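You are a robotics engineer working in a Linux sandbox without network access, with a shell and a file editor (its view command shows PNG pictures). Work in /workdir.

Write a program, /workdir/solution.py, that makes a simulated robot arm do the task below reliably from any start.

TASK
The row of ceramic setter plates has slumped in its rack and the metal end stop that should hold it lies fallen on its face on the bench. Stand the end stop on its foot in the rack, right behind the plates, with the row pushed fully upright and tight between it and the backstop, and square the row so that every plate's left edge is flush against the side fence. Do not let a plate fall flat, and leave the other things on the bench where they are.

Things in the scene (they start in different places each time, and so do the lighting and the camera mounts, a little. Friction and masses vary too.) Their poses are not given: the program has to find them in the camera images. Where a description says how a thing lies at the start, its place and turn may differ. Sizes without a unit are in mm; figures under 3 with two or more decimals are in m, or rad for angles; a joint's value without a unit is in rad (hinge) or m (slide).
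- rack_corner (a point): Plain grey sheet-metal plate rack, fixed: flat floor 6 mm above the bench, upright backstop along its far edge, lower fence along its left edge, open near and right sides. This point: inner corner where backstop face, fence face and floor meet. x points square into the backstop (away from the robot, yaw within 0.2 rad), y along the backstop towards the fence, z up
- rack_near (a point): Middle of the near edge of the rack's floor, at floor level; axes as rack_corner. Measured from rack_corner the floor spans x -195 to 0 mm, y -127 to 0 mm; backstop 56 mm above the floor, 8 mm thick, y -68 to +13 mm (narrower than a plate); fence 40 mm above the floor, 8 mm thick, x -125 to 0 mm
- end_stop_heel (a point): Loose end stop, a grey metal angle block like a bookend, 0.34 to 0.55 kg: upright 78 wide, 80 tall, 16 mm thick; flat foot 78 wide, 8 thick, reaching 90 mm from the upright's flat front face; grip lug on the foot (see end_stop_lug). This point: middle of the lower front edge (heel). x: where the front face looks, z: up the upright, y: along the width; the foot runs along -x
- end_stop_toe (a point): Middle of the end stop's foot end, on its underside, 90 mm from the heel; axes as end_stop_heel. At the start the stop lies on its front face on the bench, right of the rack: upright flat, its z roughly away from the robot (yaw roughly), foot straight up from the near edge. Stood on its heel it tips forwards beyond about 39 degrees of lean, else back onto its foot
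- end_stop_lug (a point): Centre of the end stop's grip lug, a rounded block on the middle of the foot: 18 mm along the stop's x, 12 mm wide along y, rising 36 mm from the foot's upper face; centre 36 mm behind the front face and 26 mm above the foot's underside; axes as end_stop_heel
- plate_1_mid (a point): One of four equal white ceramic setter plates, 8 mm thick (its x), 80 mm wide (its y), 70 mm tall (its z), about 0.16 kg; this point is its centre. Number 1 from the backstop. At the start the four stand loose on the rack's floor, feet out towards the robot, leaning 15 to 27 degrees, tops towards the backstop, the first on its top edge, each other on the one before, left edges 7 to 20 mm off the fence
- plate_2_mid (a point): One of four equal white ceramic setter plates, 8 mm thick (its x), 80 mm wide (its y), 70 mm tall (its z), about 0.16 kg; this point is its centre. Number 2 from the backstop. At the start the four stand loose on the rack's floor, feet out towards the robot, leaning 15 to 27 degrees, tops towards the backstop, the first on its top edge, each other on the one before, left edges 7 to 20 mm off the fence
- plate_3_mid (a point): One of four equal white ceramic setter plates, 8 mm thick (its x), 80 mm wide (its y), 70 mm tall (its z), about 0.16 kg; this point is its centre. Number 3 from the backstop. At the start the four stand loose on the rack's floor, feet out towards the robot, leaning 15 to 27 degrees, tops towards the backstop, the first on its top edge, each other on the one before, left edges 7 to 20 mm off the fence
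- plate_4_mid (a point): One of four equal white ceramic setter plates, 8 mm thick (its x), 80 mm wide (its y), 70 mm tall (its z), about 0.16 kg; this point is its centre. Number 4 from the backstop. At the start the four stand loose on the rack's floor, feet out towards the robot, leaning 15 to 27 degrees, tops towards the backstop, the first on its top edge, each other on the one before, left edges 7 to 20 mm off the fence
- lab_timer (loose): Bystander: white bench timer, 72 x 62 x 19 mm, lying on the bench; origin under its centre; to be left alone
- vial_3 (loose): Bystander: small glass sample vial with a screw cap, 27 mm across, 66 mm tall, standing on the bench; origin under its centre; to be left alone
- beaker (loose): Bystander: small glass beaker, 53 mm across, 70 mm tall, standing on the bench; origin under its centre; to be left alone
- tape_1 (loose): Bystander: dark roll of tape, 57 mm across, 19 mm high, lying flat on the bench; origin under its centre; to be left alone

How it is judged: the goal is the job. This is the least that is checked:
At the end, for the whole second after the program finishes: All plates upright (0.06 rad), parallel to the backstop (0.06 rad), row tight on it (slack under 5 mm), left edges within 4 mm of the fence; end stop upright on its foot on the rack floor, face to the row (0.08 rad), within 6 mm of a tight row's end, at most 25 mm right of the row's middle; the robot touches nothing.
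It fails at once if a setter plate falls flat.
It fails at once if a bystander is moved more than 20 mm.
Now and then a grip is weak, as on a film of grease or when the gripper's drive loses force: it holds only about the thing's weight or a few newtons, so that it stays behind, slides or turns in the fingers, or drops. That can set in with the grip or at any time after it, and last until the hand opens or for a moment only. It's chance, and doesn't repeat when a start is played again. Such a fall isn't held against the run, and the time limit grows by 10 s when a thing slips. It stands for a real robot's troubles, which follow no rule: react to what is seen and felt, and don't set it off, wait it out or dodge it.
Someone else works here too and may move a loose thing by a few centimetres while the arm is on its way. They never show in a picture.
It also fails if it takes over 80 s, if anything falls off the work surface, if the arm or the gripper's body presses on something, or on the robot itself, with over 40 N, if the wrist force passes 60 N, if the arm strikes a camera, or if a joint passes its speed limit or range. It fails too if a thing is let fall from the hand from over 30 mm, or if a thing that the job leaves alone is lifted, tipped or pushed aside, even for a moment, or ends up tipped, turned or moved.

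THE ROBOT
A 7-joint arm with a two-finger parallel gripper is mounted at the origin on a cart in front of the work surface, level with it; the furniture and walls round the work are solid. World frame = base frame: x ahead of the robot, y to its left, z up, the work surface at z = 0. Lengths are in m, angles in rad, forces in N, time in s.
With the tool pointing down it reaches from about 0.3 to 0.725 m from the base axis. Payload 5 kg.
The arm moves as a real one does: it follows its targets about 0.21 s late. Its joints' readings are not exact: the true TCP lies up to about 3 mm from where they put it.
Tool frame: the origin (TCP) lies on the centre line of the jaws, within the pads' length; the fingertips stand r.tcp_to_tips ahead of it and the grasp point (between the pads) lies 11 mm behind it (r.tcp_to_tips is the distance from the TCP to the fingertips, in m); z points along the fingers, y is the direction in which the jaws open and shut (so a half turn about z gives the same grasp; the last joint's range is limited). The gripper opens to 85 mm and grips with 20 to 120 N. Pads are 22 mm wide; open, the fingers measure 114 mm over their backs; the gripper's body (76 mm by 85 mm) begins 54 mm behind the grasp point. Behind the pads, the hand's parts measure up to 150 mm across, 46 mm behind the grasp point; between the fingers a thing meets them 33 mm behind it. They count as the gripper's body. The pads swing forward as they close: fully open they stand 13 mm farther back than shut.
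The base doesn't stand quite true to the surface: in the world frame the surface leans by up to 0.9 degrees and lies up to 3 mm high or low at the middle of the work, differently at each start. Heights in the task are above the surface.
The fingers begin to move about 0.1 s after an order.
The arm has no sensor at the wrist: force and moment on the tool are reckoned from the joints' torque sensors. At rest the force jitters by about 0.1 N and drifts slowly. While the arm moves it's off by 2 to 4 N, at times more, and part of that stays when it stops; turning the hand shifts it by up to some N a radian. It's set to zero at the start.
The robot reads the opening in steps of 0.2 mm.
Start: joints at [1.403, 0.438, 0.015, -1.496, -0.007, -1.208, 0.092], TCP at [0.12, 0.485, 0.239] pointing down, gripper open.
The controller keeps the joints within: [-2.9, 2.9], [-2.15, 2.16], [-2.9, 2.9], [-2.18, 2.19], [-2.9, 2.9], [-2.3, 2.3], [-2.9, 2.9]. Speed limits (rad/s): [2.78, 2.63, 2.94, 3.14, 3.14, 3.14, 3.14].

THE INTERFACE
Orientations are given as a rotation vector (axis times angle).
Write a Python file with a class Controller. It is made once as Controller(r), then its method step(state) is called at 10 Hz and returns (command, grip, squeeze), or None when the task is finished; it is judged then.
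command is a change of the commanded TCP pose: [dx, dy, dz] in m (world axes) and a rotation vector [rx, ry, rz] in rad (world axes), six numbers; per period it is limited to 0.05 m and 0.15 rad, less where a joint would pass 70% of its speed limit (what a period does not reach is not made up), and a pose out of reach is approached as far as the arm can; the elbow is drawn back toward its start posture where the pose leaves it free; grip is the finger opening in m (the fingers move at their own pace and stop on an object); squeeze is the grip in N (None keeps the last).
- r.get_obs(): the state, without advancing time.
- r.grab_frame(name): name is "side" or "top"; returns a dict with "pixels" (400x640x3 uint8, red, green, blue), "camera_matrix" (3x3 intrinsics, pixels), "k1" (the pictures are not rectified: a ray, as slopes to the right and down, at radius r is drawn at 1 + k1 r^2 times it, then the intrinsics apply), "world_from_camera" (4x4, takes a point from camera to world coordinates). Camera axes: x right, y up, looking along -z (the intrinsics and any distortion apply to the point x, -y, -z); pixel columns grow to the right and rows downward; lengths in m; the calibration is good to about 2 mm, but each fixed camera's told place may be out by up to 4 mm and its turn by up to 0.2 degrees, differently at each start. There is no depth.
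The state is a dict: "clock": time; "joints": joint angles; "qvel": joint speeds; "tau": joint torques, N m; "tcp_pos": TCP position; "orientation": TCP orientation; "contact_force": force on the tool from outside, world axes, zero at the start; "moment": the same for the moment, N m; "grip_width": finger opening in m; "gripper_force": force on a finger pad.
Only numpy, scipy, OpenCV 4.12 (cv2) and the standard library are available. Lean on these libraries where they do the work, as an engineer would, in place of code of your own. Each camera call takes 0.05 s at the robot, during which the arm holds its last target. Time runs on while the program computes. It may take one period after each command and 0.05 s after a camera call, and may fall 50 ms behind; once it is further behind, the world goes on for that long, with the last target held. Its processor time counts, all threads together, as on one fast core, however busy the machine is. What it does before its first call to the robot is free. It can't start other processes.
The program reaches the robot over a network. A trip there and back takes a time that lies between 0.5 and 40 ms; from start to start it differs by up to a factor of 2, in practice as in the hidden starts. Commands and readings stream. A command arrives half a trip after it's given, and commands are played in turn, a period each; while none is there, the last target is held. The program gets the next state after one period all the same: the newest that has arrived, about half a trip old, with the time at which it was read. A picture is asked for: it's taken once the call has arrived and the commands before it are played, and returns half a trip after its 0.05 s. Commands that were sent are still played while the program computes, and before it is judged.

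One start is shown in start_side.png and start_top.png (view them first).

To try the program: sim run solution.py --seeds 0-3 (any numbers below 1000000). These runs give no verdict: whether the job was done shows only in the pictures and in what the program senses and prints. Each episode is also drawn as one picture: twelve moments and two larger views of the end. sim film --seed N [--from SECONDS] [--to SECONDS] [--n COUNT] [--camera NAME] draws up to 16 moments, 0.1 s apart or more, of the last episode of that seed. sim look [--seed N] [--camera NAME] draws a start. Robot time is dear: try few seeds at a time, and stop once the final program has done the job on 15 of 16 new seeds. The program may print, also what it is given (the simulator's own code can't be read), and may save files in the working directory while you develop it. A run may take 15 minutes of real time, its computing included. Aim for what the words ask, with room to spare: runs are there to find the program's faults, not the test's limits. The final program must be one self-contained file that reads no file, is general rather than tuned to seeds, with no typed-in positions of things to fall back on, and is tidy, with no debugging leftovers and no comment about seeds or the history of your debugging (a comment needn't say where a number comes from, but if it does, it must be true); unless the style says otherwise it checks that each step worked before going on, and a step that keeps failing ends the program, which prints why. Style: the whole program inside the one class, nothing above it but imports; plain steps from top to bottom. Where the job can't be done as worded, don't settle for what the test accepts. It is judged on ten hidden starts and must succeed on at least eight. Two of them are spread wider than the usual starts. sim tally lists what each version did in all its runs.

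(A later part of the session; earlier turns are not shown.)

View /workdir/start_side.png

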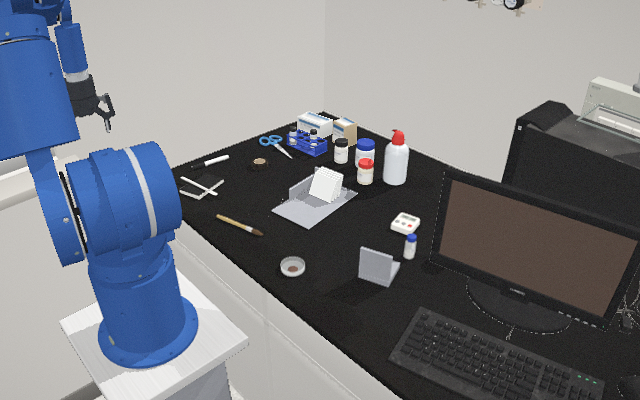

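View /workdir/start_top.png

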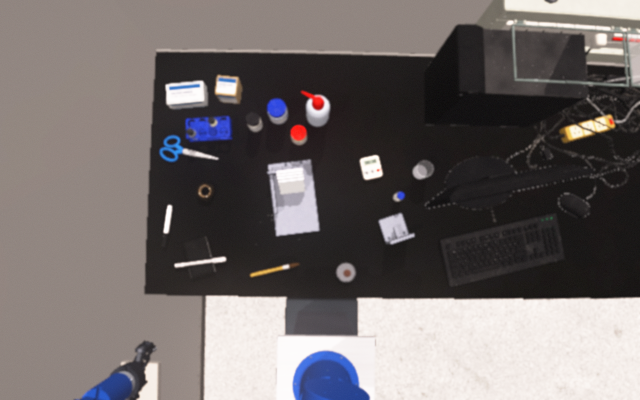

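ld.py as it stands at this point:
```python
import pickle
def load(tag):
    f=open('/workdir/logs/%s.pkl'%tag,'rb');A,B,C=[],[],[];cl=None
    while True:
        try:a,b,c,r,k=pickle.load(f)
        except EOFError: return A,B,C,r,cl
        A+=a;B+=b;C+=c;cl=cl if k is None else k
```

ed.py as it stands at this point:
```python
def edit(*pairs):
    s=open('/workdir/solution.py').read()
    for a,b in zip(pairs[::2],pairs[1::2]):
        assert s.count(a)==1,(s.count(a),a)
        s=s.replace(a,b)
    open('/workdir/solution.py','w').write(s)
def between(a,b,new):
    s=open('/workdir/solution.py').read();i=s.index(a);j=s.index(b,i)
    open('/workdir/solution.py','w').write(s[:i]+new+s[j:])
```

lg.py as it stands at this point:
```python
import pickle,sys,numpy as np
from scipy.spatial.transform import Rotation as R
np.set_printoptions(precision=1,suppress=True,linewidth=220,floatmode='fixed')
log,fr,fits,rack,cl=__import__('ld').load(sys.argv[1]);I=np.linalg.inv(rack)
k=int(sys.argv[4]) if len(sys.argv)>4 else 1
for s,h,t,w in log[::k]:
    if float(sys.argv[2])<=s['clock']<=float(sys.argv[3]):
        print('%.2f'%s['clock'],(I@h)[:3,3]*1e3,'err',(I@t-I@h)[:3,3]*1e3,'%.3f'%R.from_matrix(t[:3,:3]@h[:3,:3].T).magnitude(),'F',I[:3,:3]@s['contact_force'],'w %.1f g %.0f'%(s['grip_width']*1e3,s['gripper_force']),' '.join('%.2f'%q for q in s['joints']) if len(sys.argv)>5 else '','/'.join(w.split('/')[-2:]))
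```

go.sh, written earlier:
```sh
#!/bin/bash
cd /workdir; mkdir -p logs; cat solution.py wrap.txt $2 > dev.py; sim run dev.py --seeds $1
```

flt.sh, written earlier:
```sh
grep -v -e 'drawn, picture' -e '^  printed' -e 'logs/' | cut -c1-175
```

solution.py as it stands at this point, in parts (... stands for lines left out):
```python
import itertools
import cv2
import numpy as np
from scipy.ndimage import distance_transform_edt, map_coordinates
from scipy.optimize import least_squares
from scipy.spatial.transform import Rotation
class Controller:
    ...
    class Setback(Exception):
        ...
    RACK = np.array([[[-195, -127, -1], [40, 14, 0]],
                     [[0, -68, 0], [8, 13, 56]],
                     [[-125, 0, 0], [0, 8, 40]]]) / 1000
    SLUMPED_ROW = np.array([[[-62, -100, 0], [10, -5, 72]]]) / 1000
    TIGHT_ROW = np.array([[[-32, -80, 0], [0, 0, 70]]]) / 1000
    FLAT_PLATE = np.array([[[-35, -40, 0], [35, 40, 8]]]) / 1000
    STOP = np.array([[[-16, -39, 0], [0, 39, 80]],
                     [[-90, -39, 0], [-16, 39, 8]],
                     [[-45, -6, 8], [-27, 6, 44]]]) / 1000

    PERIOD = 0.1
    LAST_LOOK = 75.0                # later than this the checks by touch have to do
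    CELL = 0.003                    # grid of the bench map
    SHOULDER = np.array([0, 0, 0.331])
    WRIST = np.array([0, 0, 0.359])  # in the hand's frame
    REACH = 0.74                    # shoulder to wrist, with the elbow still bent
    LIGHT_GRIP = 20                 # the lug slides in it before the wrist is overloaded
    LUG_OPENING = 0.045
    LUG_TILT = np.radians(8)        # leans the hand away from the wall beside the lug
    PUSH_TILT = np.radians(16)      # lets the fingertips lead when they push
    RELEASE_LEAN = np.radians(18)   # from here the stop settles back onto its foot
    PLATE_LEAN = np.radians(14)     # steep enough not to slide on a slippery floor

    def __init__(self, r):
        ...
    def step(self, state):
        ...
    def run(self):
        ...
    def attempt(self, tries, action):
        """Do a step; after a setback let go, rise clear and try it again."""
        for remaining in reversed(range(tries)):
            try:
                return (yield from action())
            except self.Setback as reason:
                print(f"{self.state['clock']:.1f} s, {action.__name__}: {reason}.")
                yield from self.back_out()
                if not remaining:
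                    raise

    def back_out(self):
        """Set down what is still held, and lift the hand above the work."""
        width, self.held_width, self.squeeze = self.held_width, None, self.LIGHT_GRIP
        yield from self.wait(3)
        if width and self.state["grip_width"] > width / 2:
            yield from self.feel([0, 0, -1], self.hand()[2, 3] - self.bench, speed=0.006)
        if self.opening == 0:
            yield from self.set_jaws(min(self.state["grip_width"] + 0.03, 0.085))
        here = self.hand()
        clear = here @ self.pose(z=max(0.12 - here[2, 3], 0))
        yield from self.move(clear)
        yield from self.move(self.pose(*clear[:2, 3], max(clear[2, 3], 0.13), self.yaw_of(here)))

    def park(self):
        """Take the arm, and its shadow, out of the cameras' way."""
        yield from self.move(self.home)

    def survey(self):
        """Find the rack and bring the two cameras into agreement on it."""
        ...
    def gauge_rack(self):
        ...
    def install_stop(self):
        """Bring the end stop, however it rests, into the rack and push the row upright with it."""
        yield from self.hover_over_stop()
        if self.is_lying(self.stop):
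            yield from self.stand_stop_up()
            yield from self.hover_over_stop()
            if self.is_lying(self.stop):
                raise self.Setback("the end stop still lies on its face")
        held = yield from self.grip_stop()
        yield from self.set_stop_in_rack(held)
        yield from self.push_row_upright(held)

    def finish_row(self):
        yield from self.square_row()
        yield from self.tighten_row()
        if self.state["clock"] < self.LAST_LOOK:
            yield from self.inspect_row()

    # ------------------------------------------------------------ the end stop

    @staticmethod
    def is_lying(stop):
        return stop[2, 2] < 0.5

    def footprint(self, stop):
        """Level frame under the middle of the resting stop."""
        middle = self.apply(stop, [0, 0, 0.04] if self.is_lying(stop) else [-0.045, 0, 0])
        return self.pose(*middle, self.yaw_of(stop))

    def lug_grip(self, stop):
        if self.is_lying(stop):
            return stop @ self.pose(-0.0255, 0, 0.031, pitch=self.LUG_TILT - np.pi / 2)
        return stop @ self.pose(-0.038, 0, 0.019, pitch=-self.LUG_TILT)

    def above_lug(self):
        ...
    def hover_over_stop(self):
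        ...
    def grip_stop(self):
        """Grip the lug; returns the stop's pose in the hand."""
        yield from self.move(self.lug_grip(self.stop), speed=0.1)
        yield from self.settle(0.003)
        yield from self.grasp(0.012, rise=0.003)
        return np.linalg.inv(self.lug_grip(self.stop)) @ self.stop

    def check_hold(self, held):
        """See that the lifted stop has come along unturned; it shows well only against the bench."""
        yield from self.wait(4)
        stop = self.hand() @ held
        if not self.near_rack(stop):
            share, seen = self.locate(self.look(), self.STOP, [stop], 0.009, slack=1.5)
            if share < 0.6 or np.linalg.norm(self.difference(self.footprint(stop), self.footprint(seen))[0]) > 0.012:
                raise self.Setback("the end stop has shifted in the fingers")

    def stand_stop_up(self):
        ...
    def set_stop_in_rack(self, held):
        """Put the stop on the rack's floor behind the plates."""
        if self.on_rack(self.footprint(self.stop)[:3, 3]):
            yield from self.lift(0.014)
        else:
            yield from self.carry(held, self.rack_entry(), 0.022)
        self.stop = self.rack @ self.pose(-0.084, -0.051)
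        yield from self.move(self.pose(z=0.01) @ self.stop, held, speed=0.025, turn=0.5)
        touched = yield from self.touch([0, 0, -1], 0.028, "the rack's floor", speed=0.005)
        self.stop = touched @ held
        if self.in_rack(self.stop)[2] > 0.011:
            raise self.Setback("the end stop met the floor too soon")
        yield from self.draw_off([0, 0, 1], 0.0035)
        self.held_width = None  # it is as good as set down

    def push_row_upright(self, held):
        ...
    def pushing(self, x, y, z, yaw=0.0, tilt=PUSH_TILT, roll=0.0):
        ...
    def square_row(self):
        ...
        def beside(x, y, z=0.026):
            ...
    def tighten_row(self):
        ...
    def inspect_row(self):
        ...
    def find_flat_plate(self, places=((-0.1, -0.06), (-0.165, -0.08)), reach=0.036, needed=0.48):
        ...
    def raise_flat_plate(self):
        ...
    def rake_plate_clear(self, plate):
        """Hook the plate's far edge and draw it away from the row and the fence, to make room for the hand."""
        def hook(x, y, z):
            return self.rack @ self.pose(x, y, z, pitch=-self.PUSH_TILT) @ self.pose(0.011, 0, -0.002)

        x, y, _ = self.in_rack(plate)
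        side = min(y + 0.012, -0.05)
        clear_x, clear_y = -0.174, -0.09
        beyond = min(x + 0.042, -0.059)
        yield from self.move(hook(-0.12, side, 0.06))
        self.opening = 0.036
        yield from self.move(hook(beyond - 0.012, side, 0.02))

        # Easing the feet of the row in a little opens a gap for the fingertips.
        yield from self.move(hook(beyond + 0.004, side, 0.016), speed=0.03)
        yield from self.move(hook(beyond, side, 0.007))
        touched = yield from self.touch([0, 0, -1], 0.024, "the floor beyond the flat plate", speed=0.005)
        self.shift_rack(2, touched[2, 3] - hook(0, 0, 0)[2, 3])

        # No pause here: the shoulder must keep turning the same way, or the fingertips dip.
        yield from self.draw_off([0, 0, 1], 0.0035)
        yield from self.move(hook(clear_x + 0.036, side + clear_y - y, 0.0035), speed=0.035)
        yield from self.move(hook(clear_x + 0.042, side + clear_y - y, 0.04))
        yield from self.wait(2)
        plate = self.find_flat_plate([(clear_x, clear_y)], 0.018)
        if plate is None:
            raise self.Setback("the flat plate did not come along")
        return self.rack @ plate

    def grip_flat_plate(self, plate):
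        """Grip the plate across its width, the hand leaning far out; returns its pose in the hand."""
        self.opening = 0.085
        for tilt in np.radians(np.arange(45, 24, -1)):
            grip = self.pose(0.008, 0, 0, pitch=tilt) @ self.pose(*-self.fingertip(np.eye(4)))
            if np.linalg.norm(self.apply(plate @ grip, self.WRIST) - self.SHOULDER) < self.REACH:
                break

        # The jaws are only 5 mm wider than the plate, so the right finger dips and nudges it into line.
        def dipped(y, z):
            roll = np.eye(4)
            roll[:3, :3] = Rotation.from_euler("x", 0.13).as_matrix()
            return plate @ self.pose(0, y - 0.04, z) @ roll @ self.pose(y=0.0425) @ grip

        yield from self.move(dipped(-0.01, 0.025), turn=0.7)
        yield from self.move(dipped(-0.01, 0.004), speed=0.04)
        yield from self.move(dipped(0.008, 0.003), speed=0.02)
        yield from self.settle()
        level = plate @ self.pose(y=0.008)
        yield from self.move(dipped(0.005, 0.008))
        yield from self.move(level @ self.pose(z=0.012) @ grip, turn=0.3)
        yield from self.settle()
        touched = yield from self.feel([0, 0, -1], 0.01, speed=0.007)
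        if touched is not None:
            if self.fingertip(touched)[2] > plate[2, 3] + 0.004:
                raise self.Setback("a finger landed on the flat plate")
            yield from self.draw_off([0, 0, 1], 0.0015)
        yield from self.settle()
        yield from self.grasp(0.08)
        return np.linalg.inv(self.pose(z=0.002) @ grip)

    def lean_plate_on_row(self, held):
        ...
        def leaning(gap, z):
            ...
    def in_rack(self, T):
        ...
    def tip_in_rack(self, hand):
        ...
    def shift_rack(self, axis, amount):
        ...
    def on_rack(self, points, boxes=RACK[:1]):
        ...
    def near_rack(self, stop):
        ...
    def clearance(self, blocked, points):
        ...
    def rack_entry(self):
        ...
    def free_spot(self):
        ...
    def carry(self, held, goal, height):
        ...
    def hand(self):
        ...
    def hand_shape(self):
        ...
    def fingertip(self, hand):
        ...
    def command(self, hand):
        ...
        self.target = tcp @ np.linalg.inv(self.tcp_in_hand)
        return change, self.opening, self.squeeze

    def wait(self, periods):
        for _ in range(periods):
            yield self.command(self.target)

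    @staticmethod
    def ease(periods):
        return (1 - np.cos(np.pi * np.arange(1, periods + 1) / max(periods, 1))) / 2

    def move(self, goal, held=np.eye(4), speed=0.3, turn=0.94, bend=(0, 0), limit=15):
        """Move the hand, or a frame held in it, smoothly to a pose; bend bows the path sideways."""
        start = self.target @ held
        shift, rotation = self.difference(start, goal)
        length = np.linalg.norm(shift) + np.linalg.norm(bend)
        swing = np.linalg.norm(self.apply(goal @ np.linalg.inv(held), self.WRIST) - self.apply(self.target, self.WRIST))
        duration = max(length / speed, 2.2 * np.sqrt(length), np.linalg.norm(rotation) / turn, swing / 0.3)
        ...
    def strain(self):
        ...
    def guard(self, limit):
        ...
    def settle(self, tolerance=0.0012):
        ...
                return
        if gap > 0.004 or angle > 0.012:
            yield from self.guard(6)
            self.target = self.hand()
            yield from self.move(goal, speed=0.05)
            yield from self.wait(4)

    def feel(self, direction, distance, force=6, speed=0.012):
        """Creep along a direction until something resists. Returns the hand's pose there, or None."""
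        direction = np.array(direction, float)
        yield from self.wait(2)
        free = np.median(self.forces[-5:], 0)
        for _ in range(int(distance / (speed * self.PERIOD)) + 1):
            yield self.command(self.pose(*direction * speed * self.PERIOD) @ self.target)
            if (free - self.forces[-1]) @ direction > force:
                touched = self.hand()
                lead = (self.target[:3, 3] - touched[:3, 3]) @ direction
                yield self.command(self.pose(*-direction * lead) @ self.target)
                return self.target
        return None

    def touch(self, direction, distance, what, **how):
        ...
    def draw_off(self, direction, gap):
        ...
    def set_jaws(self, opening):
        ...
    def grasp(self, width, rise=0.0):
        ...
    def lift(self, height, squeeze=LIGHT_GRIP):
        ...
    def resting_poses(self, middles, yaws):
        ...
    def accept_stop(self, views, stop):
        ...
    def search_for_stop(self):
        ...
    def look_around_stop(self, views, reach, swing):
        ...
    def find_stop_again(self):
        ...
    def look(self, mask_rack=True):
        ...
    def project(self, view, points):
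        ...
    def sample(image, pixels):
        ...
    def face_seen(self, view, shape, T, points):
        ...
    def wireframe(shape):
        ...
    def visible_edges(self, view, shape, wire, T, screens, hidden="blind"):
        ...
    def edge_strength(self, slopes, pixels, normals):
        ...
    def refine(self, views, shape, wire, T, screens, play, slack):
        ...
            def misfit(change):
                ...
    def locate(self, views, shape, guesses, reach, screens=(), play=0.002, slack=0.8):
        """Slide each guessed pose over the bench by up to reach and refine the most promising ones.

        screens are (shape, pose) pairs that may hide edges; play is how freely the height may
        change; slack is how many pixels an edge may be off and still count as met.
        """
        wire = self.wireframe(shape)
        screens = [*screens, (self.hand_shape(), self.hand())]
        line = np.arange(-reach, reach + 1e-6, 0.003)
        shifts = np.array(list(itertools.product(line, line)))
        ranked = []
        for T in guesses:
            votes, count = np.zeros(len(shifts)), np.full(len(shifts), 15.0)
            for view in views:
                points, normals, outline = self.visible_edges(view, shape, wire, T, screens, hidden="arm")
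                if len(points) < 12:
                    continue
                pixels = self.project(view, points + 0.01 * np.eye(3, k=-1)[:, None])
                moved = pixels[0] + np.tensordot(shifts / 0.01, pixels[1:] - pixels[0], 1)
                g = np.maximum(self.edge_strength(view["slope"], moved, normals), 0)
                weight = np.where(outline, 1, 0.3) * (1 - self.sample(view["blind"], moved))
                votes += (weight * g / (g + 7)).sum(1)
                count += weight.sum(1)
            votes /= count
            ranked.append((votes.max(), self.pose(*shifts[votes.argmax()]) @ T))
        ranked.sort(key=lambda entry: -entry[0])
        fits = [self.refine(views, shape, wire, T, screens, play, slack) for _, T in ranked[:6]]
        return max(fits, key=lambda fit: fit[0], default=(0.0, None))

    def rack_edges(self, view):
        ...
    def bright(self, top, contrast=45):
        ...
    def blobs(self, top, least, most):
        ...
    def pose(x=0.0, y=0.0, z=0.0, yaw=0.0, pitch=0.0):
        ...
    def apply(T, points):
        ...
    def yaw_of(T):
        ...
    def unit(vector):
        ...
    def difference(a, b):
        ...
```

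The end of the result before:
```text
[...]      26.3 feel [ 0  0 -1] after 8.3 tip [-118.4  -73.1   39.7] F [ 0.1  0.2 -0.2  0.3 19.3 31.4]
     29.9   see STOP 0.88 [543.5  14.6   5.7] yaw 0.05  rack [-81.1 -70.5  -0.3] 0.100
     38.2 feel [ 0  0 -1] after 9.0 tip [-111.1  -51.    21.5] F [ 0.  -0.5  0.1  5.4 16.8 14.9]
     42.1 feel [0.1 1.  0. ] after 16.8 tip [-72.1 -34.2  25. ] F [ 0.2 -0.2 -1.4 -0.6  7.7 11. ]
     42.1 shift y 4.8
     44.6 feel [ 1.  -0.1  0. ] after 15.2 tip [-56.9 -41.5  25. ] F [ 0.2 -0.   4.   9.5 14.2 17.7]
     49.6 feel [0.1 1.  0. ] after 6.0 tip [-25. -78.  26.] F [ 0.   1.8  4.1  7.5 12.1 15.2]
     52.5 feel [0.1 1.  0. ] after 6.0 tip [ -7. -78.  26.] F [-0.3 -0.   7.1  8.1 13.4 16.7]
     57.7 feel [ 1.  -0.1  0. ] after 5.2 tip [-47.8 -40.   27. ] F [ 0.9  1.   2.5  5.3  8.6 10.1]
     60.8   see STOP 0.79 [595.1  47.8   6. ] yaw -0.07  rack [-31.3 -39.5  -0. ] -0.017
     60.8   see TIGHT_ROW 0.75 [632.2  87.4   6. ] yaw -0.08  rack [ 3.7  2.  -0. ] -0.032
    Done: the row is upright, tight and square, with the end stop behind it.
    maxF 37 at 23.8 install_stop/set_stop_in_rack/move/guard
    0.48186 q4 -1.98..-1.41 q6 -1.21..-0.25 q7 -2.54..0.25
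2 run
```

```bash
cd /workdir; python3 - <<'E'
import ld,numpy as np
from ed import *
for t in('0.45672','0.45843','0.48186'):
    log=ld.load(t)[0];D={}
    for l in log:
        v=abs(l[0]['qvel'])/[2.78,2.63,2.94,3.14,3.14,3.14,3.14]
        if v.max()>.5: D[l[3]]=max(D.get(l[3],(0,)),(round(float(v.max()),2),int(v.argmax())+1,round(l[0]['clock'],1)))
    print(D)
edit("weight = np.where(outline, 1, 0.3) * (1 -","weight = np.float32(np.where(outline, 1, 0.3)) * (1 -","moved = pixels[0] + np.tensordot(shifts / 0.01, pixels[1:] - pixels[0], 1)","moved = np.float32(pixels[0] + np.tensordot(shifts / 0.01, pixels[1:] - pixels[0], 1))")
E
cat > flt2.sh <<'E'
grep -v -e 'drawn, picture' -e '^  printed' -e ' feel ' -e 'see STOP 0.[789]' -e 'TIGHT_ROW 0.[6789]' -e 'PLATE 0.[0123]' -e 'shift . -\?[0-4]\.' | cut -c1-200
E
for s in 41 14 20 12; do ./go.sh $s | sh flt2.sh; done
```

```text
{'install_stop/stand_stop_up/move': (0.55, 7, 34.8), 'install_stop/hover_over_stop/move': (0.63, 7, 39.2), 'finish_row/square_row/move': (0.56, 7, 56.0), 'finish_row/tighten_row/move': (0.64, 7, 64.0)}
{'install_stop/stand_stop_up/move': (0.53, 7, 14.4), 'install_stop/hover_over_stop/move': (0.58, 7, 18.9), 'finish_row/square_row/move': (0.56, 7, 45.0), 'finish_row/tighten_row/move': (0.64, 7, 53.0)}
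{'install_stop/stand_stop_up/move': (0.54, 7, 13.7), 'install_stop/hover_over_stop/move': (0.57, 7, 18.6), 'finish_row/square_row/move': (0.61, 7, 46.4), 'finish_row/tighten_row/move': (0.63, 7, 54.5)}
seed 41: stopped at 9.67 s: the arm or the gripper's body pressed on something with over 40 N (gripper body on monitor_c6) (9.67 s, 0.82 s of it while the program computed)
  peaks (forces smoothed over 0.04 s; joint_speed as a share of its limit): {'wrist_N': 41.61, 'joint_speed': 0.35}; upsets: ['end_stop was moved 15 mm at 8.3 s']
    logs/0.45790.pkl
1 run
seed 14: ran (60.94 s, 1.36 s of it while the program computed)
  peaks (forces smoothed over 0.04 s; joint_speed as a share of its limit): {'wrist_N': 46.97, 'joint_speed': 0.63}
    logs/0.44846.pkl
    11.8 s, install_stop: the load slipped from the fingers.
    26.5 s, install_stop: the load slipped from the fingers.
    Done: the row is upright, tight and square, with the end stop behind it.
    maxF 46 at 36.8 install_stop/set_stop_in_rack/draw_off
    0.44846 q4 -1.98..-0.66 q6 -1.41..-0.39 q7 -2.48..0.18
1 run
seed 20: ran (50.91 s, 0.96 s of it while the program computed)
  peaks (forces smoothed over 0.04 s; joint_speed as a share of its limit): {'wrist_N': 26.83, 'joint_speed': 0.6}; upsets: ['end_stop was moved 26 mm at 8.6 s']
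      0.1   see STOP 0.68 [ 356.3 -252.2    5.2] yaw -0.38 lying rack [-335.2 -331.9   -0.8] -0.381
    logs/0.47542.pkl
     31.1 shift y 8.0
    Done: the row is upright, tight and square, with the end stop behind it.
    maxF 29 at 11.7 install_stop/stand_stop_up/grip_stop/grasp/set_jaws/wait
    0.47542 q4 -1.99..-1.10 q6 -1.21..-0.34 q7 -2.50..0.19
1 run
seed 12: ran (49.98 s, 0.96 s of it while the program computed)
  peaks (forces smoothed over 0.04 s; joint_speed as a share of its limit): {'wrist_N': 23.37, 'joint_speed': 0.67}
    logs/0.44968.pkl
    Done: the row is upright, tight and square, with the end stop behind it.
    maxF 27 at 27.1 install_stop/set_stop_in_rack/draw_off
    0.44968 q4 -1.97..-1.10 q6 -1.31..-0.36 q7 -2.52..0.72
1 run
```

```bash
cd /workdir; python3 - <<'E'
import ld,numpy as np,pickle,glob,cv2
from solution import Controller as C
np.set_printoptions(precision=3,suppress=True,linewidth=200)
log,fr,fits,rack,cl=ld.load('0.45790')
c=C.__new__(C)
for i,n,s,T in fits:
    if n=='STOP':print(s,T[:3,3],c.yaw_of(T))
for s,h,t,w in log[-14:]: print('%.1f'%s['clock'],h[:3,3],h[:3,2],s['contact_force'],s['moment'],w)
# mean orthophotos of the monitor's left edge at two heights
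rows=[]
for z in(.054,.29):
    x,y=np.mgrid[.75:.4:-.001,-.15:-.55:-.001];P=np.dstack([x,y,0*x+z]);r=[]
    for n in('top','side'):
        A=[]
        for f in glob.glob('d/s*.pkl'):
            v=pickle.load(open(f,'rb'))[1][n][0];v['pose']=v['world_from_camera'];A.append(c.sample(v['pixels'],c.project(v,P)))
        a=np.clip(np.median(A,0)*(4 if n=='top' else 2),0,255).astype('u1');a[::50,::4]=(0,255,0);a[::4,::50]=(0,255,0);r.append(a)
    rows.append(np.hstack(r))
cv2.imwrite('z.png',np.hstack(rows)[...,::-1])
E
python3 lg.py 0.44846 36 37.3
```

View /workdir/z.png

```text
0.9244094488188976 [ 0.523 -0.235  0.007] 0.07205720240736119
0.861904761904762 [ 0.527 -0.25   0.007] 0.0725529112131056
8.1 [0.529 0.131 0.114] [-0.172 -0.01   0.985] [-1.426 -0.865 -1.101] [-0.25   0.33   0.035] install_stop/hover_over_stop/move
8.2 [0.534 0.094 0.117] [-0.142 -0.006  0.99 ] [-0.393 -1.055  0.167] [-0.206  0.154  0.019] install_stop/hover_over_stop/move
8.3 [0.54  0.054 0.123] [-0.116 -0.003  0.993] [-1.098 -0.185  1.086] [-0.009  0.319  0.048] install_stop/hover_over_stop/move
8.4 [0.545 0.013 0.126] [-0.084 -0.001  0.996] [-0.943 -1.36   0.313] [-0.244  0.243  0.053] install_stop/hover_over_stop/move
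8.5 [ 0.55  -0.028  0.127] [-0.048  0.001  0.999] [ 0.377 -0.173 -1.231] [-0.074 -0.075 -0.011] install_stop/hover_over_stop/move
8.6 [ 0.554 -0.069  0.128] [-0.012  0.005  1.   ] [ 0.673 -1.676 -0.233] [-0.307 -0.116  0.023] install_stop/hover_over_stop/move
8.7 [ 0.558 -0.107  0.129] [0.021 0.008 1.   ] [-1.378 -2.325 -0.396] [-0.406  0.251  0.123] install_stop/hover_over_stop/move
8.8 [ 0.561 -0.142  0.13 ] [0.05  0.011 0.999] [ 1.233 -1.509  0.829] [-0.188 -0.211 -0.007] install_stop/hover_over_stop/move
8.9 [ 0.564 -0.173  0.131] [0.076 0.013 0.997] [ 1.011 -1.524 -0.86 ] [-0.247 -0.272  0.012] install_stop/hover_over_stop/move
9.0 [ 0.566 -0.198  0.132] [0.098 0.014 0.995] [ 0.114 -2.363  0.076] [-0.359 -0.062  0.084] install_stop/hover_over_stop/move
9.1 [ 0.568 -0.216  0.132] [0.113 0.015 0.993] [-0.068 -2.422 -0.53 ] [-0.383 -0.086  0.11 ] install_stop/hover_over_stop/move
9.4 [ 0.569 -0.232  0.13 ] [0.133 0.013 0.991] [-0.361 -2.162 -0.573] [-0.407 -0.057  0.134] install_stop/hover_over_stop/move
9.5 [ 0.57  -0.232  0.129] [0.135 0.012 0.991] [-0.888 -0.513  0.442] [-0.236  0.026  0.047] install_stop/hover_over_stop/move
9.6 [ 0.57  -0.232  0.129] [0.139 0.006 0.99 ] [-8.425 30.126  2.096] [ 2.612  0.677 -1.037] install_stop/stand_stop_up/grip_stop/move
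36.02 [-121.5  -50.8   23.2] err [-0.5 -0.3 -2.7] 0.002 F [ 0.0  0.9 -5.2] w 11.5 g 22  feel/feel
36.12 [-121.4  -50.8   23.0] err [-0.6 -0.3 -3.0] 0.003 F [-0.4  1.4 -5.3] w 11.5 g 22  feel/feel
36.23 [-121.3  -50.8   22.7] err [-0.7 -0.3 -3.2] 0.003 F [ 0.0  1.7 -5.2] w 11.5 g 22  feel/feel
36.33 [-121.2  -50.8   22.4] err [-0.8 -0.3 -3.4] 0.004 F [ 0.1  1.4 -5.1] w 11.5 g 22  feel/feel
36.42 [-121.0  -50.8   22.2] err [-1.0 -0.2 -3.7] 0.004 F [-0.0  1.6 -5.5] w 11.5 g 22  feel/feel
36.52 [-121.3  -50.9   21.1] err [-0.7 -0.2 -3.1] 0.003 F [ 1.0  1.3 -6.0] w 11.5 g 22  feel/feel
36.62 [-121.5  -50.8   20.2] err [-0.5 -0.3  0.0] 0.002 F [-9.6  7.4 35.1] w 11.5 g 28  feel/feel
36.73 [-121.4  -50.9   20.2] err [-0.6 -0.2  7.5] 0.002 F [-9.1  5.6 35.4] w 11.5 g 28  set_stop_in_rack/draw_off
36.83 [-121.3  -51.0   20.2] err [-0.7 -0.1  7.5] 0.002 F [-12.6   8.7  42.9] w 11.5 g 29  set_stop_in_rack/draw_off
36.92 [-121.1  -51.1   20.3] err [-0.9 -0.0  7.5] 0.002 F [-8.0  6.0 27.2] w 11.5 g 27  set_stop_in_rack/draw_off
37.02 [-120.9  -51.0   20.6] err [-1.1 -0.1  3.1] 0.003 F [ 2.1  1.4 -5.5] w 11.5 g 22  set_stop_in_rack/draw_off
37.12 [-122.4  -50.6   21.9] err [ 0.9 -0.4  1.9] 0.002 F [ 0.1  1.4 -5.2] w 11.5 g 22  push_row_upright/move
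37.23 [-121.4  -50.9   23.8] err [ 1.7 -0.2 -0.1] 0.001 F [ 0.4  1.3 -4.8] w 11.5 g 22  push_row_upright/move
```

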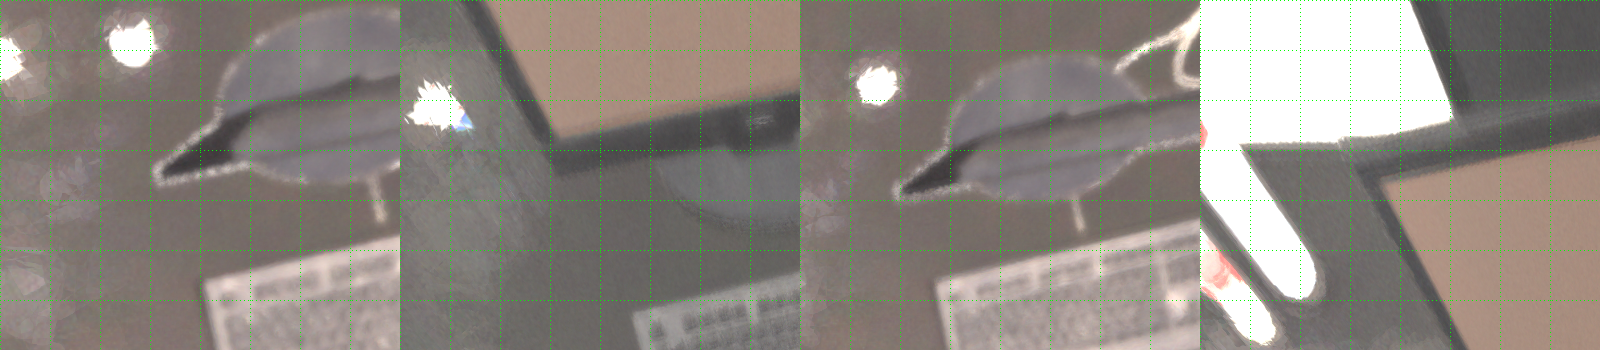

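```bash
cd /workdir; python3 - <<'E'
import ld,numpy as np,glob
D=[]
for f in glob.glob('logs/*.pkl'):
    try: log=ld.load(f[5:-4])[0]
    except Exception: continue
    I=[i for i,l in enumerate(log) if l[3].endswith('set_stop_in_rack/touch/feel/feel')][:-6]
    F=np.array([l[0]['contact_force'][2] for l in log]);D+=[F[i]-np.median(F[i-9:i-2]) for i in I]
print(len(D),np.std(D),np.sort(D)[-6:])
from ed import *
between("    def lug_grip(self","    def check_hold",'''    def lug_grip(self):
        if self.is_lying(self.stop):
            return self.stop @ self.pose(-0.0255, 0, 0.031, pitch=self.LUG_TILT - np.pi / 2)
        return self.stop @ self.pose(-0.038, 0, 0.019, pitch=-self.LUG_TILT)

    def is_cramped(self):
        """Whether the hand's right knuckle or its body would leave the free space on the way to the lug."""
        centres = self.apply(self.lug_grip(), [[0, -0.055, 0.195], [0, 0, 0.235]])[:, :2]
        room = np.linalg.norm(np.maximum((self.KEEP_OUT - centres) * [1, -1], 0), axis=1)
        return self.is_lying(self.stop) and (room < [0.033, 0.048]).any()

    def stop_grip(self, back=0.0):
        """Hand pose on the lug, or on the raised edge of the foot where the hand must be narrow."""
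        if self.is_cramped():
            on_foot = self.footprint(self.stop) @ self.pose(-0.036, 0, 0.067, -np.pi / 2, -self.PUSH_TILT)
            return on_foot @ self.pose(z=0.6 * back)
        return self.lug_grip() @ self.pose(z=back)

    def hover_over_stop(self):
        """Go above the stop and look again, until it is where it was expected."""
        yield from self.move(self.pose(z=max(0.11 - self.target[2, 3], 0)) @ self.target)
        self.opening = self.LUG_OPENING
        for _ in range(4):
            hover = self.stop_grip(self.HOVER)
            if not self.near_rack(self.stop):
                yield from self.move(hover)
            if self.near_rack(self.stop) or not self.find_stop_again():
                yield from self.search_for_stop()
                break
            if self.distance(hover, self.stop_grip(self.HOVER)) < 0.015:
                break
        yield from self.move(self.stop_grip(self.HOVER))

    def grip_stop(self):
        """Go down and grip; returns the stop's pose in the hand."""
        grip = self.stop_grip()
        yield from self.move(grip, speed=0.1)
        yield from self.settle(0.003)
        yield from self.grasp(0.008 if self.is_cramped() else 0.012, rise=0.003)
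        return np.linalg.inv(grip) @ self.stop

    def bring_stop_into_the_open(self):
        held = yield from self.grip_stop()
        spot = self.free_spot()
        yield from self.carry(held, spot, 0.016)
        self.stop = spot @ self.pose(-0.04, pitch=np.pi / 2)
        yield from self.let_go()

''')
between("    def back_out(self):","    def park(self",'''    def let_go(self):
        """Set down what is still held, and lift the hand above the work."""
        width, self.held_width, self.squeeze = self.held_width, None, self.LIGHT_GRIP
        yield from self.wait(3)
        if width and self.state["grip_width"] > width / 2:
            yield from self.move(self.target @ self.pose(pitch=-self.EDGE_FIRST), turn=0.2)
            yield from self.feel([0, 0, -1], self.hand()[2, 3] - self.bench, speed=0.006, jolt=3.5)
        if self.opening == 0:
            yield from self.set_jaws(min(self.state["grip_width"] + 0.03, 0.085))
        here = self.hand()
        clear = here @ self.pose(z=max(0.12 - here[2, 3], 0))
        yield from self.move(clear)
        yield from self.move(self.pose(*clear[:2, 3], max(clear[2, 3], 0.125), self.yaw_of(here)))

''')
edit("self.back_out()","self.let_go()",
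'''        if self.is_lying(self.stop):
            yield from self.stand_stop_up()''','''        if self.is_cramped():
            yield from self.bring_stop_into_the_open()
            yield from self.hover_over_stop()
        if self.is_lying(self.stop):
            yield from self.stand_stop_up()''',
"    LIGHT_GRIP = 20","    KEEP_OUT = np.array([0.575, -0.303])  # beyond this and to its right stands the monitor\n    HOVER = 0.095\n    EDGE_FIRST = np.radians(3)      # a load that lands on an edge turns in the fingers, softly\n    LIGHT_GRIP = 20",
"np.linalg.norm(self.difference(self.footprint(stop), self.footprint(seen))[0])","self.distance(self.footprint(stop), self.footprint(seen))",
"    @staticmethod\n    def difference",'''    @staticmethod
    def distance(a, b):
        return np.linalg.norm(b[:3, 3] - a[:3, 3])

    @staticmethod
    def difference''',
"self.pose(z=0.01) @ self.stop, held","self.stop @ self.pose(z=0.013, pitch=-self.EDGE_FIRST), held",
'''"the rack's floor", speed=0.005''','''"the rack's floor", speed=0.005, jolt=3.5''',"[2] > 0.011","[2] > 0.014",
"self.draw_off([0, 0, 1], 0.0035)\n        self.held","self.move(self.pose(z=0.001) @ touched)\n        self.held",
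'''force=6, speed=0.012):
        """Creep along a direction until something resists. Returns the hand's pose there, or None."""''','''force=6, speed=0.012, jolt=np.inf):
        """Creep along until the resistance reaches force, or rises suddenly by jolt.

        Returns the hand's pose there, or None if nothing is met.
        """''',
"            if (free - self.forces[-1]) @ direction > force:","            lately = np.median(self.forces[-10:-3], 0)\n            if (free - self.forces[-1]) @ direction > force or (lately - self.forces[-1]) @ direction > jolt:",
"turn=0.94","turn=0.88","dipped(-0.01, 0.025)","dipped(-0.009, 0.025)","dipped(-0.01, 0.004)","dipped(-0.009, 0.004)","dipped(0.008, 0.003)","dipped(0.01, 0.003)","self.pose(y=0.008)","self.pose(y=0.01)","dipped(0.005, 0.008)","dipped(0.007, 0.008)",
'''                raise self.Setback("a finger landed''','''                self.shift_rack(1, 0.003)  # the nudge fell short
                raise self.Setback("a finger landed''')
E
./go.sh 41 | sh flt.sh;  python3 lg.py 0.45790 0 99 | grep -A48 -m1 'set_stop_in_rack/move' | tail -25;python3 lg.py 0.45790 0 99 | grep push_row_upright
```

```text
244 0.8741597359765553 [1.87729045 2.07950229 2.09338497 2.26291025 2.42648026 4.89969386]
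seed 41: ran (60.81 s, 0.84 s of it while the program computed)
  peaks (forces smoothed over 0.04 s; joint_speed as a share of its limit): {'wrist_N': 25.36, 'joint_speed': 0.58}; upsets: ['end_stop was moved 15 mm at 8.4 s']
      0.1   see STOP 0.94 [ 523.2 -235.4    7. ] yaw 0.07 lying rack [-199.1 -500.4    1. ] -0.062
      0.1   see FLAT_PLATE 0.00 [511.4 183.1   6. ] yaw 0.24  rack [-155.8  -84.1    0. ] 0.112
      6.0 feel [1.  0.1 0. ] after 14.7 tip [-122.3    4.    28. ] F [ 0.1  0.2  0.8  2.8  7.3 12.6]
      6.0 shift x 2.7
      9.2   see STOP 0.89 [ 527.5 -249.5    7. ] yaw 0.06 lying rack [-199.4 -515.     1. ] -0.067
     11.7   see STOP 0.92 [ 530.3 -250.9   26.6] yaw 0.07 lying rack [-196.8 -516.7   20.6] -0.058
     16.6 feel [ 0  0 -1] after 14.2 tip [-266.5 -433.7   73.4] F [-0.3  0.6  0.9  0.5  8.6 13.2]
     19.9   see STOP 0.94 [ 441.  -176.4    7. ] yaw 0.76 lying rack [-275.6 -431.2    1. ] 0.633
     22.7   see STOP 0.94 [ 440.5 -179.6   34.7] yaw 0.75 lying rack [-276.4 -434.3   28.7] 0.618
     26.9 feel [ 0  0 -1] after 11.5 tip [-216.8 -381.8   45.8] F [-0.4 -0.   0.   3.9  9.7 13.5]
     29.7   see STOP 0.88 [ 502.1 -110.8    7.1] yaw 0.79  rack [-206.4 -374.1    1.1] 0.660
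     32.6   see STOP 0.87 [ 503.4 -111.5   32.5] yaw 0.80  rack [-205.2 -375.    26.5] 0.665
     37.8 feel [ 0  0 -1] after 6.2 tip [-112.1  -51.    25.9] F [-1.  -0.8  0.2  2.7  4.4  5.7]
     41.3 feel [-0.1  1.   0. ] after 15.0 tip [-73.1 -36.   26.9] F [-1.1  0.5  0.   2.8  6.5  8.8]
     41.3 shift y 3.0
     43.5 feel [1.  0.1 0. ] after 10.7 tip [-62.5 -41.5  26.9] F [ 2.   6.   7.3 13.2 19.5 22.8]
     48.5 feel [-0.1  1.   0. ] after 5.8 tip [-25.  -78.2  26. ] F [ 0.2 -0.4  5.1  8.3 13.2 17.1]
     51.4 feel [-0.1  1.   0. ] after 5.8 tip [ -7.  -78.2  26. ] F [-2.1 -0.8  4.5  7.7 13.2 15.6]
     56.6 feel [1.  0.1 0. ] after 4.9 tip [-48.1 -40.   27. ] F [-0.5 -0.   2.4  6.7 11.  14.5]
     59.4   see STOP 0.68 [630.6 243.9   6.2] yaw 0.13  rack [-32.4 -42.4   0.2] -0.000
     59.4   see TIGHT_ROW 0.73 [660.2 293.5   5.9] yaw 0.13  rack [ 3.4  2.9 -0.1] 0.003
    Done: the row is upright, tight and square, with the end stop behind it.
    maxF 29 at 48.5 finish_row/square_row/move
    0.45790 q4 -2.07..-1.22 q6 -1.21..-0.25 q7 -2.57..1.35
1 run
36.99 [-122.8  -53.6   27.0] err [-0.2 -0.3 -2.0] 0.001 F [-1.1 -0.9 -4.3] w 11.4 g 23  feel/feel
37.09 [-122.8  -53.7   26.5] err [-0.1 -0.3 -2.0] 0.001 F [-0.3 -1.1 -4.3] w 11.4 g 23  feel/feel
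37.19 [-122.8  -53.7   25.9] err [-0.1 -0.3 -1.9] 0.001 F [-0.4 -0.9 -4.5] w 11.4 g 23  feel/feel
37.29 [-122.8  -53.7   25.4] err [-0.1 -0.3 -1.9] 0.001 F [ 0.1 -1.6 -4.6] w 11.4 g 23  feel/feel
37.39 [-122.8  -53.7   24.9] err [-0.1 -0.3 -2.0] 0.001 F [-0.1 -1.4 -4.4] w 11.4 g 23  feel/feel
37.49 [-122.7  -53.7   24.5] err [-0.2 -0.3 -2.0] 0.001 F [-0.3 -0.1 -3.3] w 11.4 g 23  feel/feel
37.59 [-122.5  -53.6   24.1] err [-0.4 -0.4 -2.1] 0.002 F [-0.3 -0.3 -0.8] w 11.4 g 24  feel/feel
37.69 [-122.3  -53.6   23.8] err [-0.6 -0.4  0.0] 0.002 F [ 0.8 -0.6  0.9] w 11.4 g 24  feel/feel
37.79 [-122.2  -53.6   23.4] err [-0.7 -0.3  1.4] 0.002 F [1.1 0.1 2.2] w 11.4 g 24  set_stop_in_rack/move
37.89 [-122.5  -53.7   23.3] err [ 0.2 -0.2  1.4] 0.002 F [-1.0 -0.6  0.2] w 11.4 g 24  push_row_upright/move
37.99 [-122.4  -53.5   24.2] err [ 1.7 -0.5  0.6] 0.003 F [ 0.5 -0.6 -1.5] w 11.4 g 23  push_row_upright/move
38.09 [-121.8  -53.2   25.1] err [ 3.7 -0.8 -0.3] 0.004 F [ 0.1 -1.2 -2.1] w 11.4 g 23  push_row_upright/move
38.19 [-121.4  -53.4   25.1] err [ 6.8 -0.6 -0.3] 0.004 F [-0.0 -0.7 -2.7] w 11.4 g 23  push_row_upright/move
38.29 [-121.6  -54.2   24.8] err [11.2  0.3 -0.1] 0.002 F [-1.1 -2.8 -4.1] w 11.4 g 23  push_row_upright/move
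38.39 [-118.4  -54.0   26.5] err [12.6 -0.0 -1.8] 0.003 F [-0.6 -1.5 -4.5] w 11.4 g 23  push_row_upright/move
38.49 [-112.5  -52.9   29.3] err [11.4 -1.1 -4.6] 0.009 F [-0.6 -1.0 -2.9] w 11.4 g 23  push_row_upright/move
38.59 [-108.3  -52.9   29.1] err [11.7 -1.1 -4.3] 0.008 F [-1.4 -1.5 -3.2] w 11.4 g 23  push_row_upright/move
38.69 [-105.1  -53.4   27.0] err [12.7 -0.6 -2.2] 0.004 F [-0.7 -0.6 -3.0] w 11.4 g 23  push_row_upright/move
38.79 [-101.3  -53.7   25.4] err [12.4 -0.3 -0.6] 0.001 F [-0.5 -1.9 -3.8] w 11.4 g 23  push_row_upright/move
38.89 [-97.0 -53.7  25.1] err [10.8 -0.3 -0.3] 0.001 F [-0.7 -2.0 -3.1] w 11.4 g 23  push_row_upright/move
38.99 [-93.0 -53.7  25.1] err [ 8.4 -0.3 -0.4] 0.001 F [-1.1 -1.8 -3.8] w 11.4 g 23  push_row_upright/move
39.09 [-89.5 -53.7  25.2] err [ 5.5 -0.3 -0.4] 0.001 F [-3.6 -0.8 -3.6] w 11.4 g 23  push_row_upright/move
39.19 [-87.0 -53.7  25.2] err [ 3.0 -0.3 -0.4] 0.001 F [-2.9 -1.1 -3.2] w 11.4 g 23  feel/wait
39.29 [-85.3 -53.7  25.1] err [ 1.3 -0.3 -0.3] 0.001 F [-1.8 -1.6 -3.2] w 11.4 g 23  feel/wait
39.39 [-84.5 -53.7  25.2] err [ 0.5  0.7 -0.4] 0.001 F [-3.2 -0.8 -2.9] w 11.4 g 23  feel/feel
37.89 [-122.5  -53.7   23.3] err [ 0.2 -0.2  1.4] 0.002 F [-1.0 -0.6  0.2] w 11.4 g 24  push_row_upright/move
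37.99 [-122.4  -53.5   24.2] err [ 1.7 -0.5  0.6] 0.003 F [ 0.5 -0.6 -1.5] w 11.4 g 23  push_row_upright/move
38.09 [-121.8  -53.2   25.1] err [ 3.7 -0.8 -0.3] 0.004 F [ 0.1 -1.2 -2.1] w 11.4 g 23  push_row_upright/move
38.19 [-121.4  -53.4   25.1] err [ 6.8 -0.6 -0.3] 0.004 F [-0.0 -0.7 -2.7] w 11.4 g 23  push_row_upright/move
38.29 [-121.6  -54.2   24.8] err [11.2  0.3 -0.1] 0.002 F [-1.1 -2.8 -4.1] w 11.4 g 23  push_row_upright/move
38.39 [-118.4  -54.0   26.5] err [12.6 -0.0 -1.8] 0.003 F [-0.6 -1.5 -4.5] w 11.4 g 23  push_row_upright/move
38.49 [-112.5  -52.9   29.3] err [11.4 -1.1 -4.6] 0.009 F [-0.6 -1.0 -2.9] w 11.4 g 23  push_row_upright/move
38.59 [-108.3  -52.9   29.1] err [11.7 -1.1 -4.3] 0.008 F [-1.4 -1.5 -3.2] w 11.4 g 23  push_row_upright/move
38.69 [-105.1  -53.4   27.0] err [12.7 -0.6 -2.2] 0.004 F [-0.7 -0.6 -3.0] w 11.4 g 23  push_row_upright/move
38.79 [-101.3  -53.7   25.4] err [12.4 -0.3 -0.6] 0.001 F [-0.5 -1.9 -3.8] w 11.4 g 23  push_row_upright/move
38.89 [-97.0 -53.7  25.1] err [10.8 -0.3 -0.3] 0.001 F [-0.7 -2.0 -3.1] w 11.4 g 23  push_row_upright/move
38.99 [-93.0 -53.7  25.1] err [ 8.4 -0.3 -0.4] 0.001 F [-1.1 -1.8 -3.8] w 11.4 g 23  push_row_upright/move
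39.09 [-89.5 -53.7  25.2] err [ 5.5 -0.3 -0.4] 0.001 F [-3.6 -0.8 -3.6] w 11.4 g 23  push_row_upright/move
41.29 [-84.0 -39.0  25.3] err [ 0.1 -6.5 -0.5] 0.003 F [  0.0 -11.1  -4.8] w 11.4 g 23  push_row_upright/draw_off
41.39 [-84.0 -38.9  25.3] err [ 0.1 -6.6 -0.5] 0.003 F [ -2.3 -14.8  -3.9] w 11.4 g 23  push_row_upright/draw_off
41.49 [-83.9 -39.0  25.2] err [-0.1 -6.5 -0.4] 0.003 F [-2.8 -9.5 -4.4] w 11.4 g 23  push_row_upright/draw_off
41.59 [-83.6 -39.2  24.8] err [-0.3 -2.3 -0.0] 0.003 F [-1.1 -4.2 -3.2] w 11.4 g 23  push_row_upright/draw_off
41.69 [-84.7 -40.5  23.7] err [ 0.8 -1.0  1.1] 0.005 F [-0.6 -1.8 -2.2] w 11.4 g 23  push_row_upright/wait
43.49 [-73.3 -41.5  23.3] err [-0.0  0.0 -0.1] 0.010 F [-25.0  -1.6   3.5] w 11.4 g 25  push_row_upright/move
43.99 [-73.6 -41.9  21.0] err [-0.5  0.4  7.0] 0.005 F [-0.6 -1.1  0.6] w 30.0 g 0  push_row_upright/move
44.09 [-74.1 -42.1  20.8] err [-2.5  0.6 19.4] 0.005 F [-0.8 -1.2  1.4] w 30.0 g 0  push_row_upright/move
44.19 [-73.7 -41.6  23.2] err [-5.8  0.1 32.2] 0.003 F [-0.1 -1.6 -1.3] w 30.0 g 0  push_row_upright/move
44.29 [-72.9 -39.9  29.9] err [-9.0 -1.6 37.7] 0.006 F [ 0.2 -1.9 -1.5] w 30.0 g 0  push_row_upright/move
44.39 [-75.9 -39.6  41.3] err [-7.0 -1.9 31.0] 0.004 F [-0.8 -0.5 -0.5] w 30.0 g 0  push_row_upright/move
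Traceback (most recent call last):
  File "/workdir/lg.py", line 8, in <module>
    print('%.2f'%s['clock'],(I@h)[:3,3]*1e3,'err',(I@t-I@h)[:3,3]*1e3,'%.3f'%R.from_matrix(t[:3,:3]@h[:3,:3].T).magnitude(),'F',I[:3,:3]@s['contact_force'],'w %.1f g %.0f'%(s['grip_width']*1e3,s['gripper_force']),' '.join('%.2f'%q for q in s['joints']) if len(sys.argv)>5 else '','/'.join(w.split('/')[-2:]))
    ~~~~~^^^^^^^^^^^^^^^^^^^^^^^^^^^^^^^^^^^^^^^^^^^^^^^^^^^^^^^^^^^^^^^^^^^^^^^^^^^^^^^^^^^^^^^^^^^^^^^^^^^^^^^^^^^^^^^^^^^^^^^^^^^^^^^^^^^^^^^^^^^^^^^^^^^^^^^^^^^^^^^^^^^^^^^^^^^^^^^^^^^^^^^^^^^^^^^^^^^^^^^^^^^^^^^^^^^^^^^^^^^^^^^^^^^^^^^^^^^^^^^^^^^^^^^^^^^^^^^^^^^^^^^^^^^^^^^^^^^^^^^^^^^^^^^^^^^^^^^^^^^
BrokenPipeError: [Errno 32] Broken pipe
```

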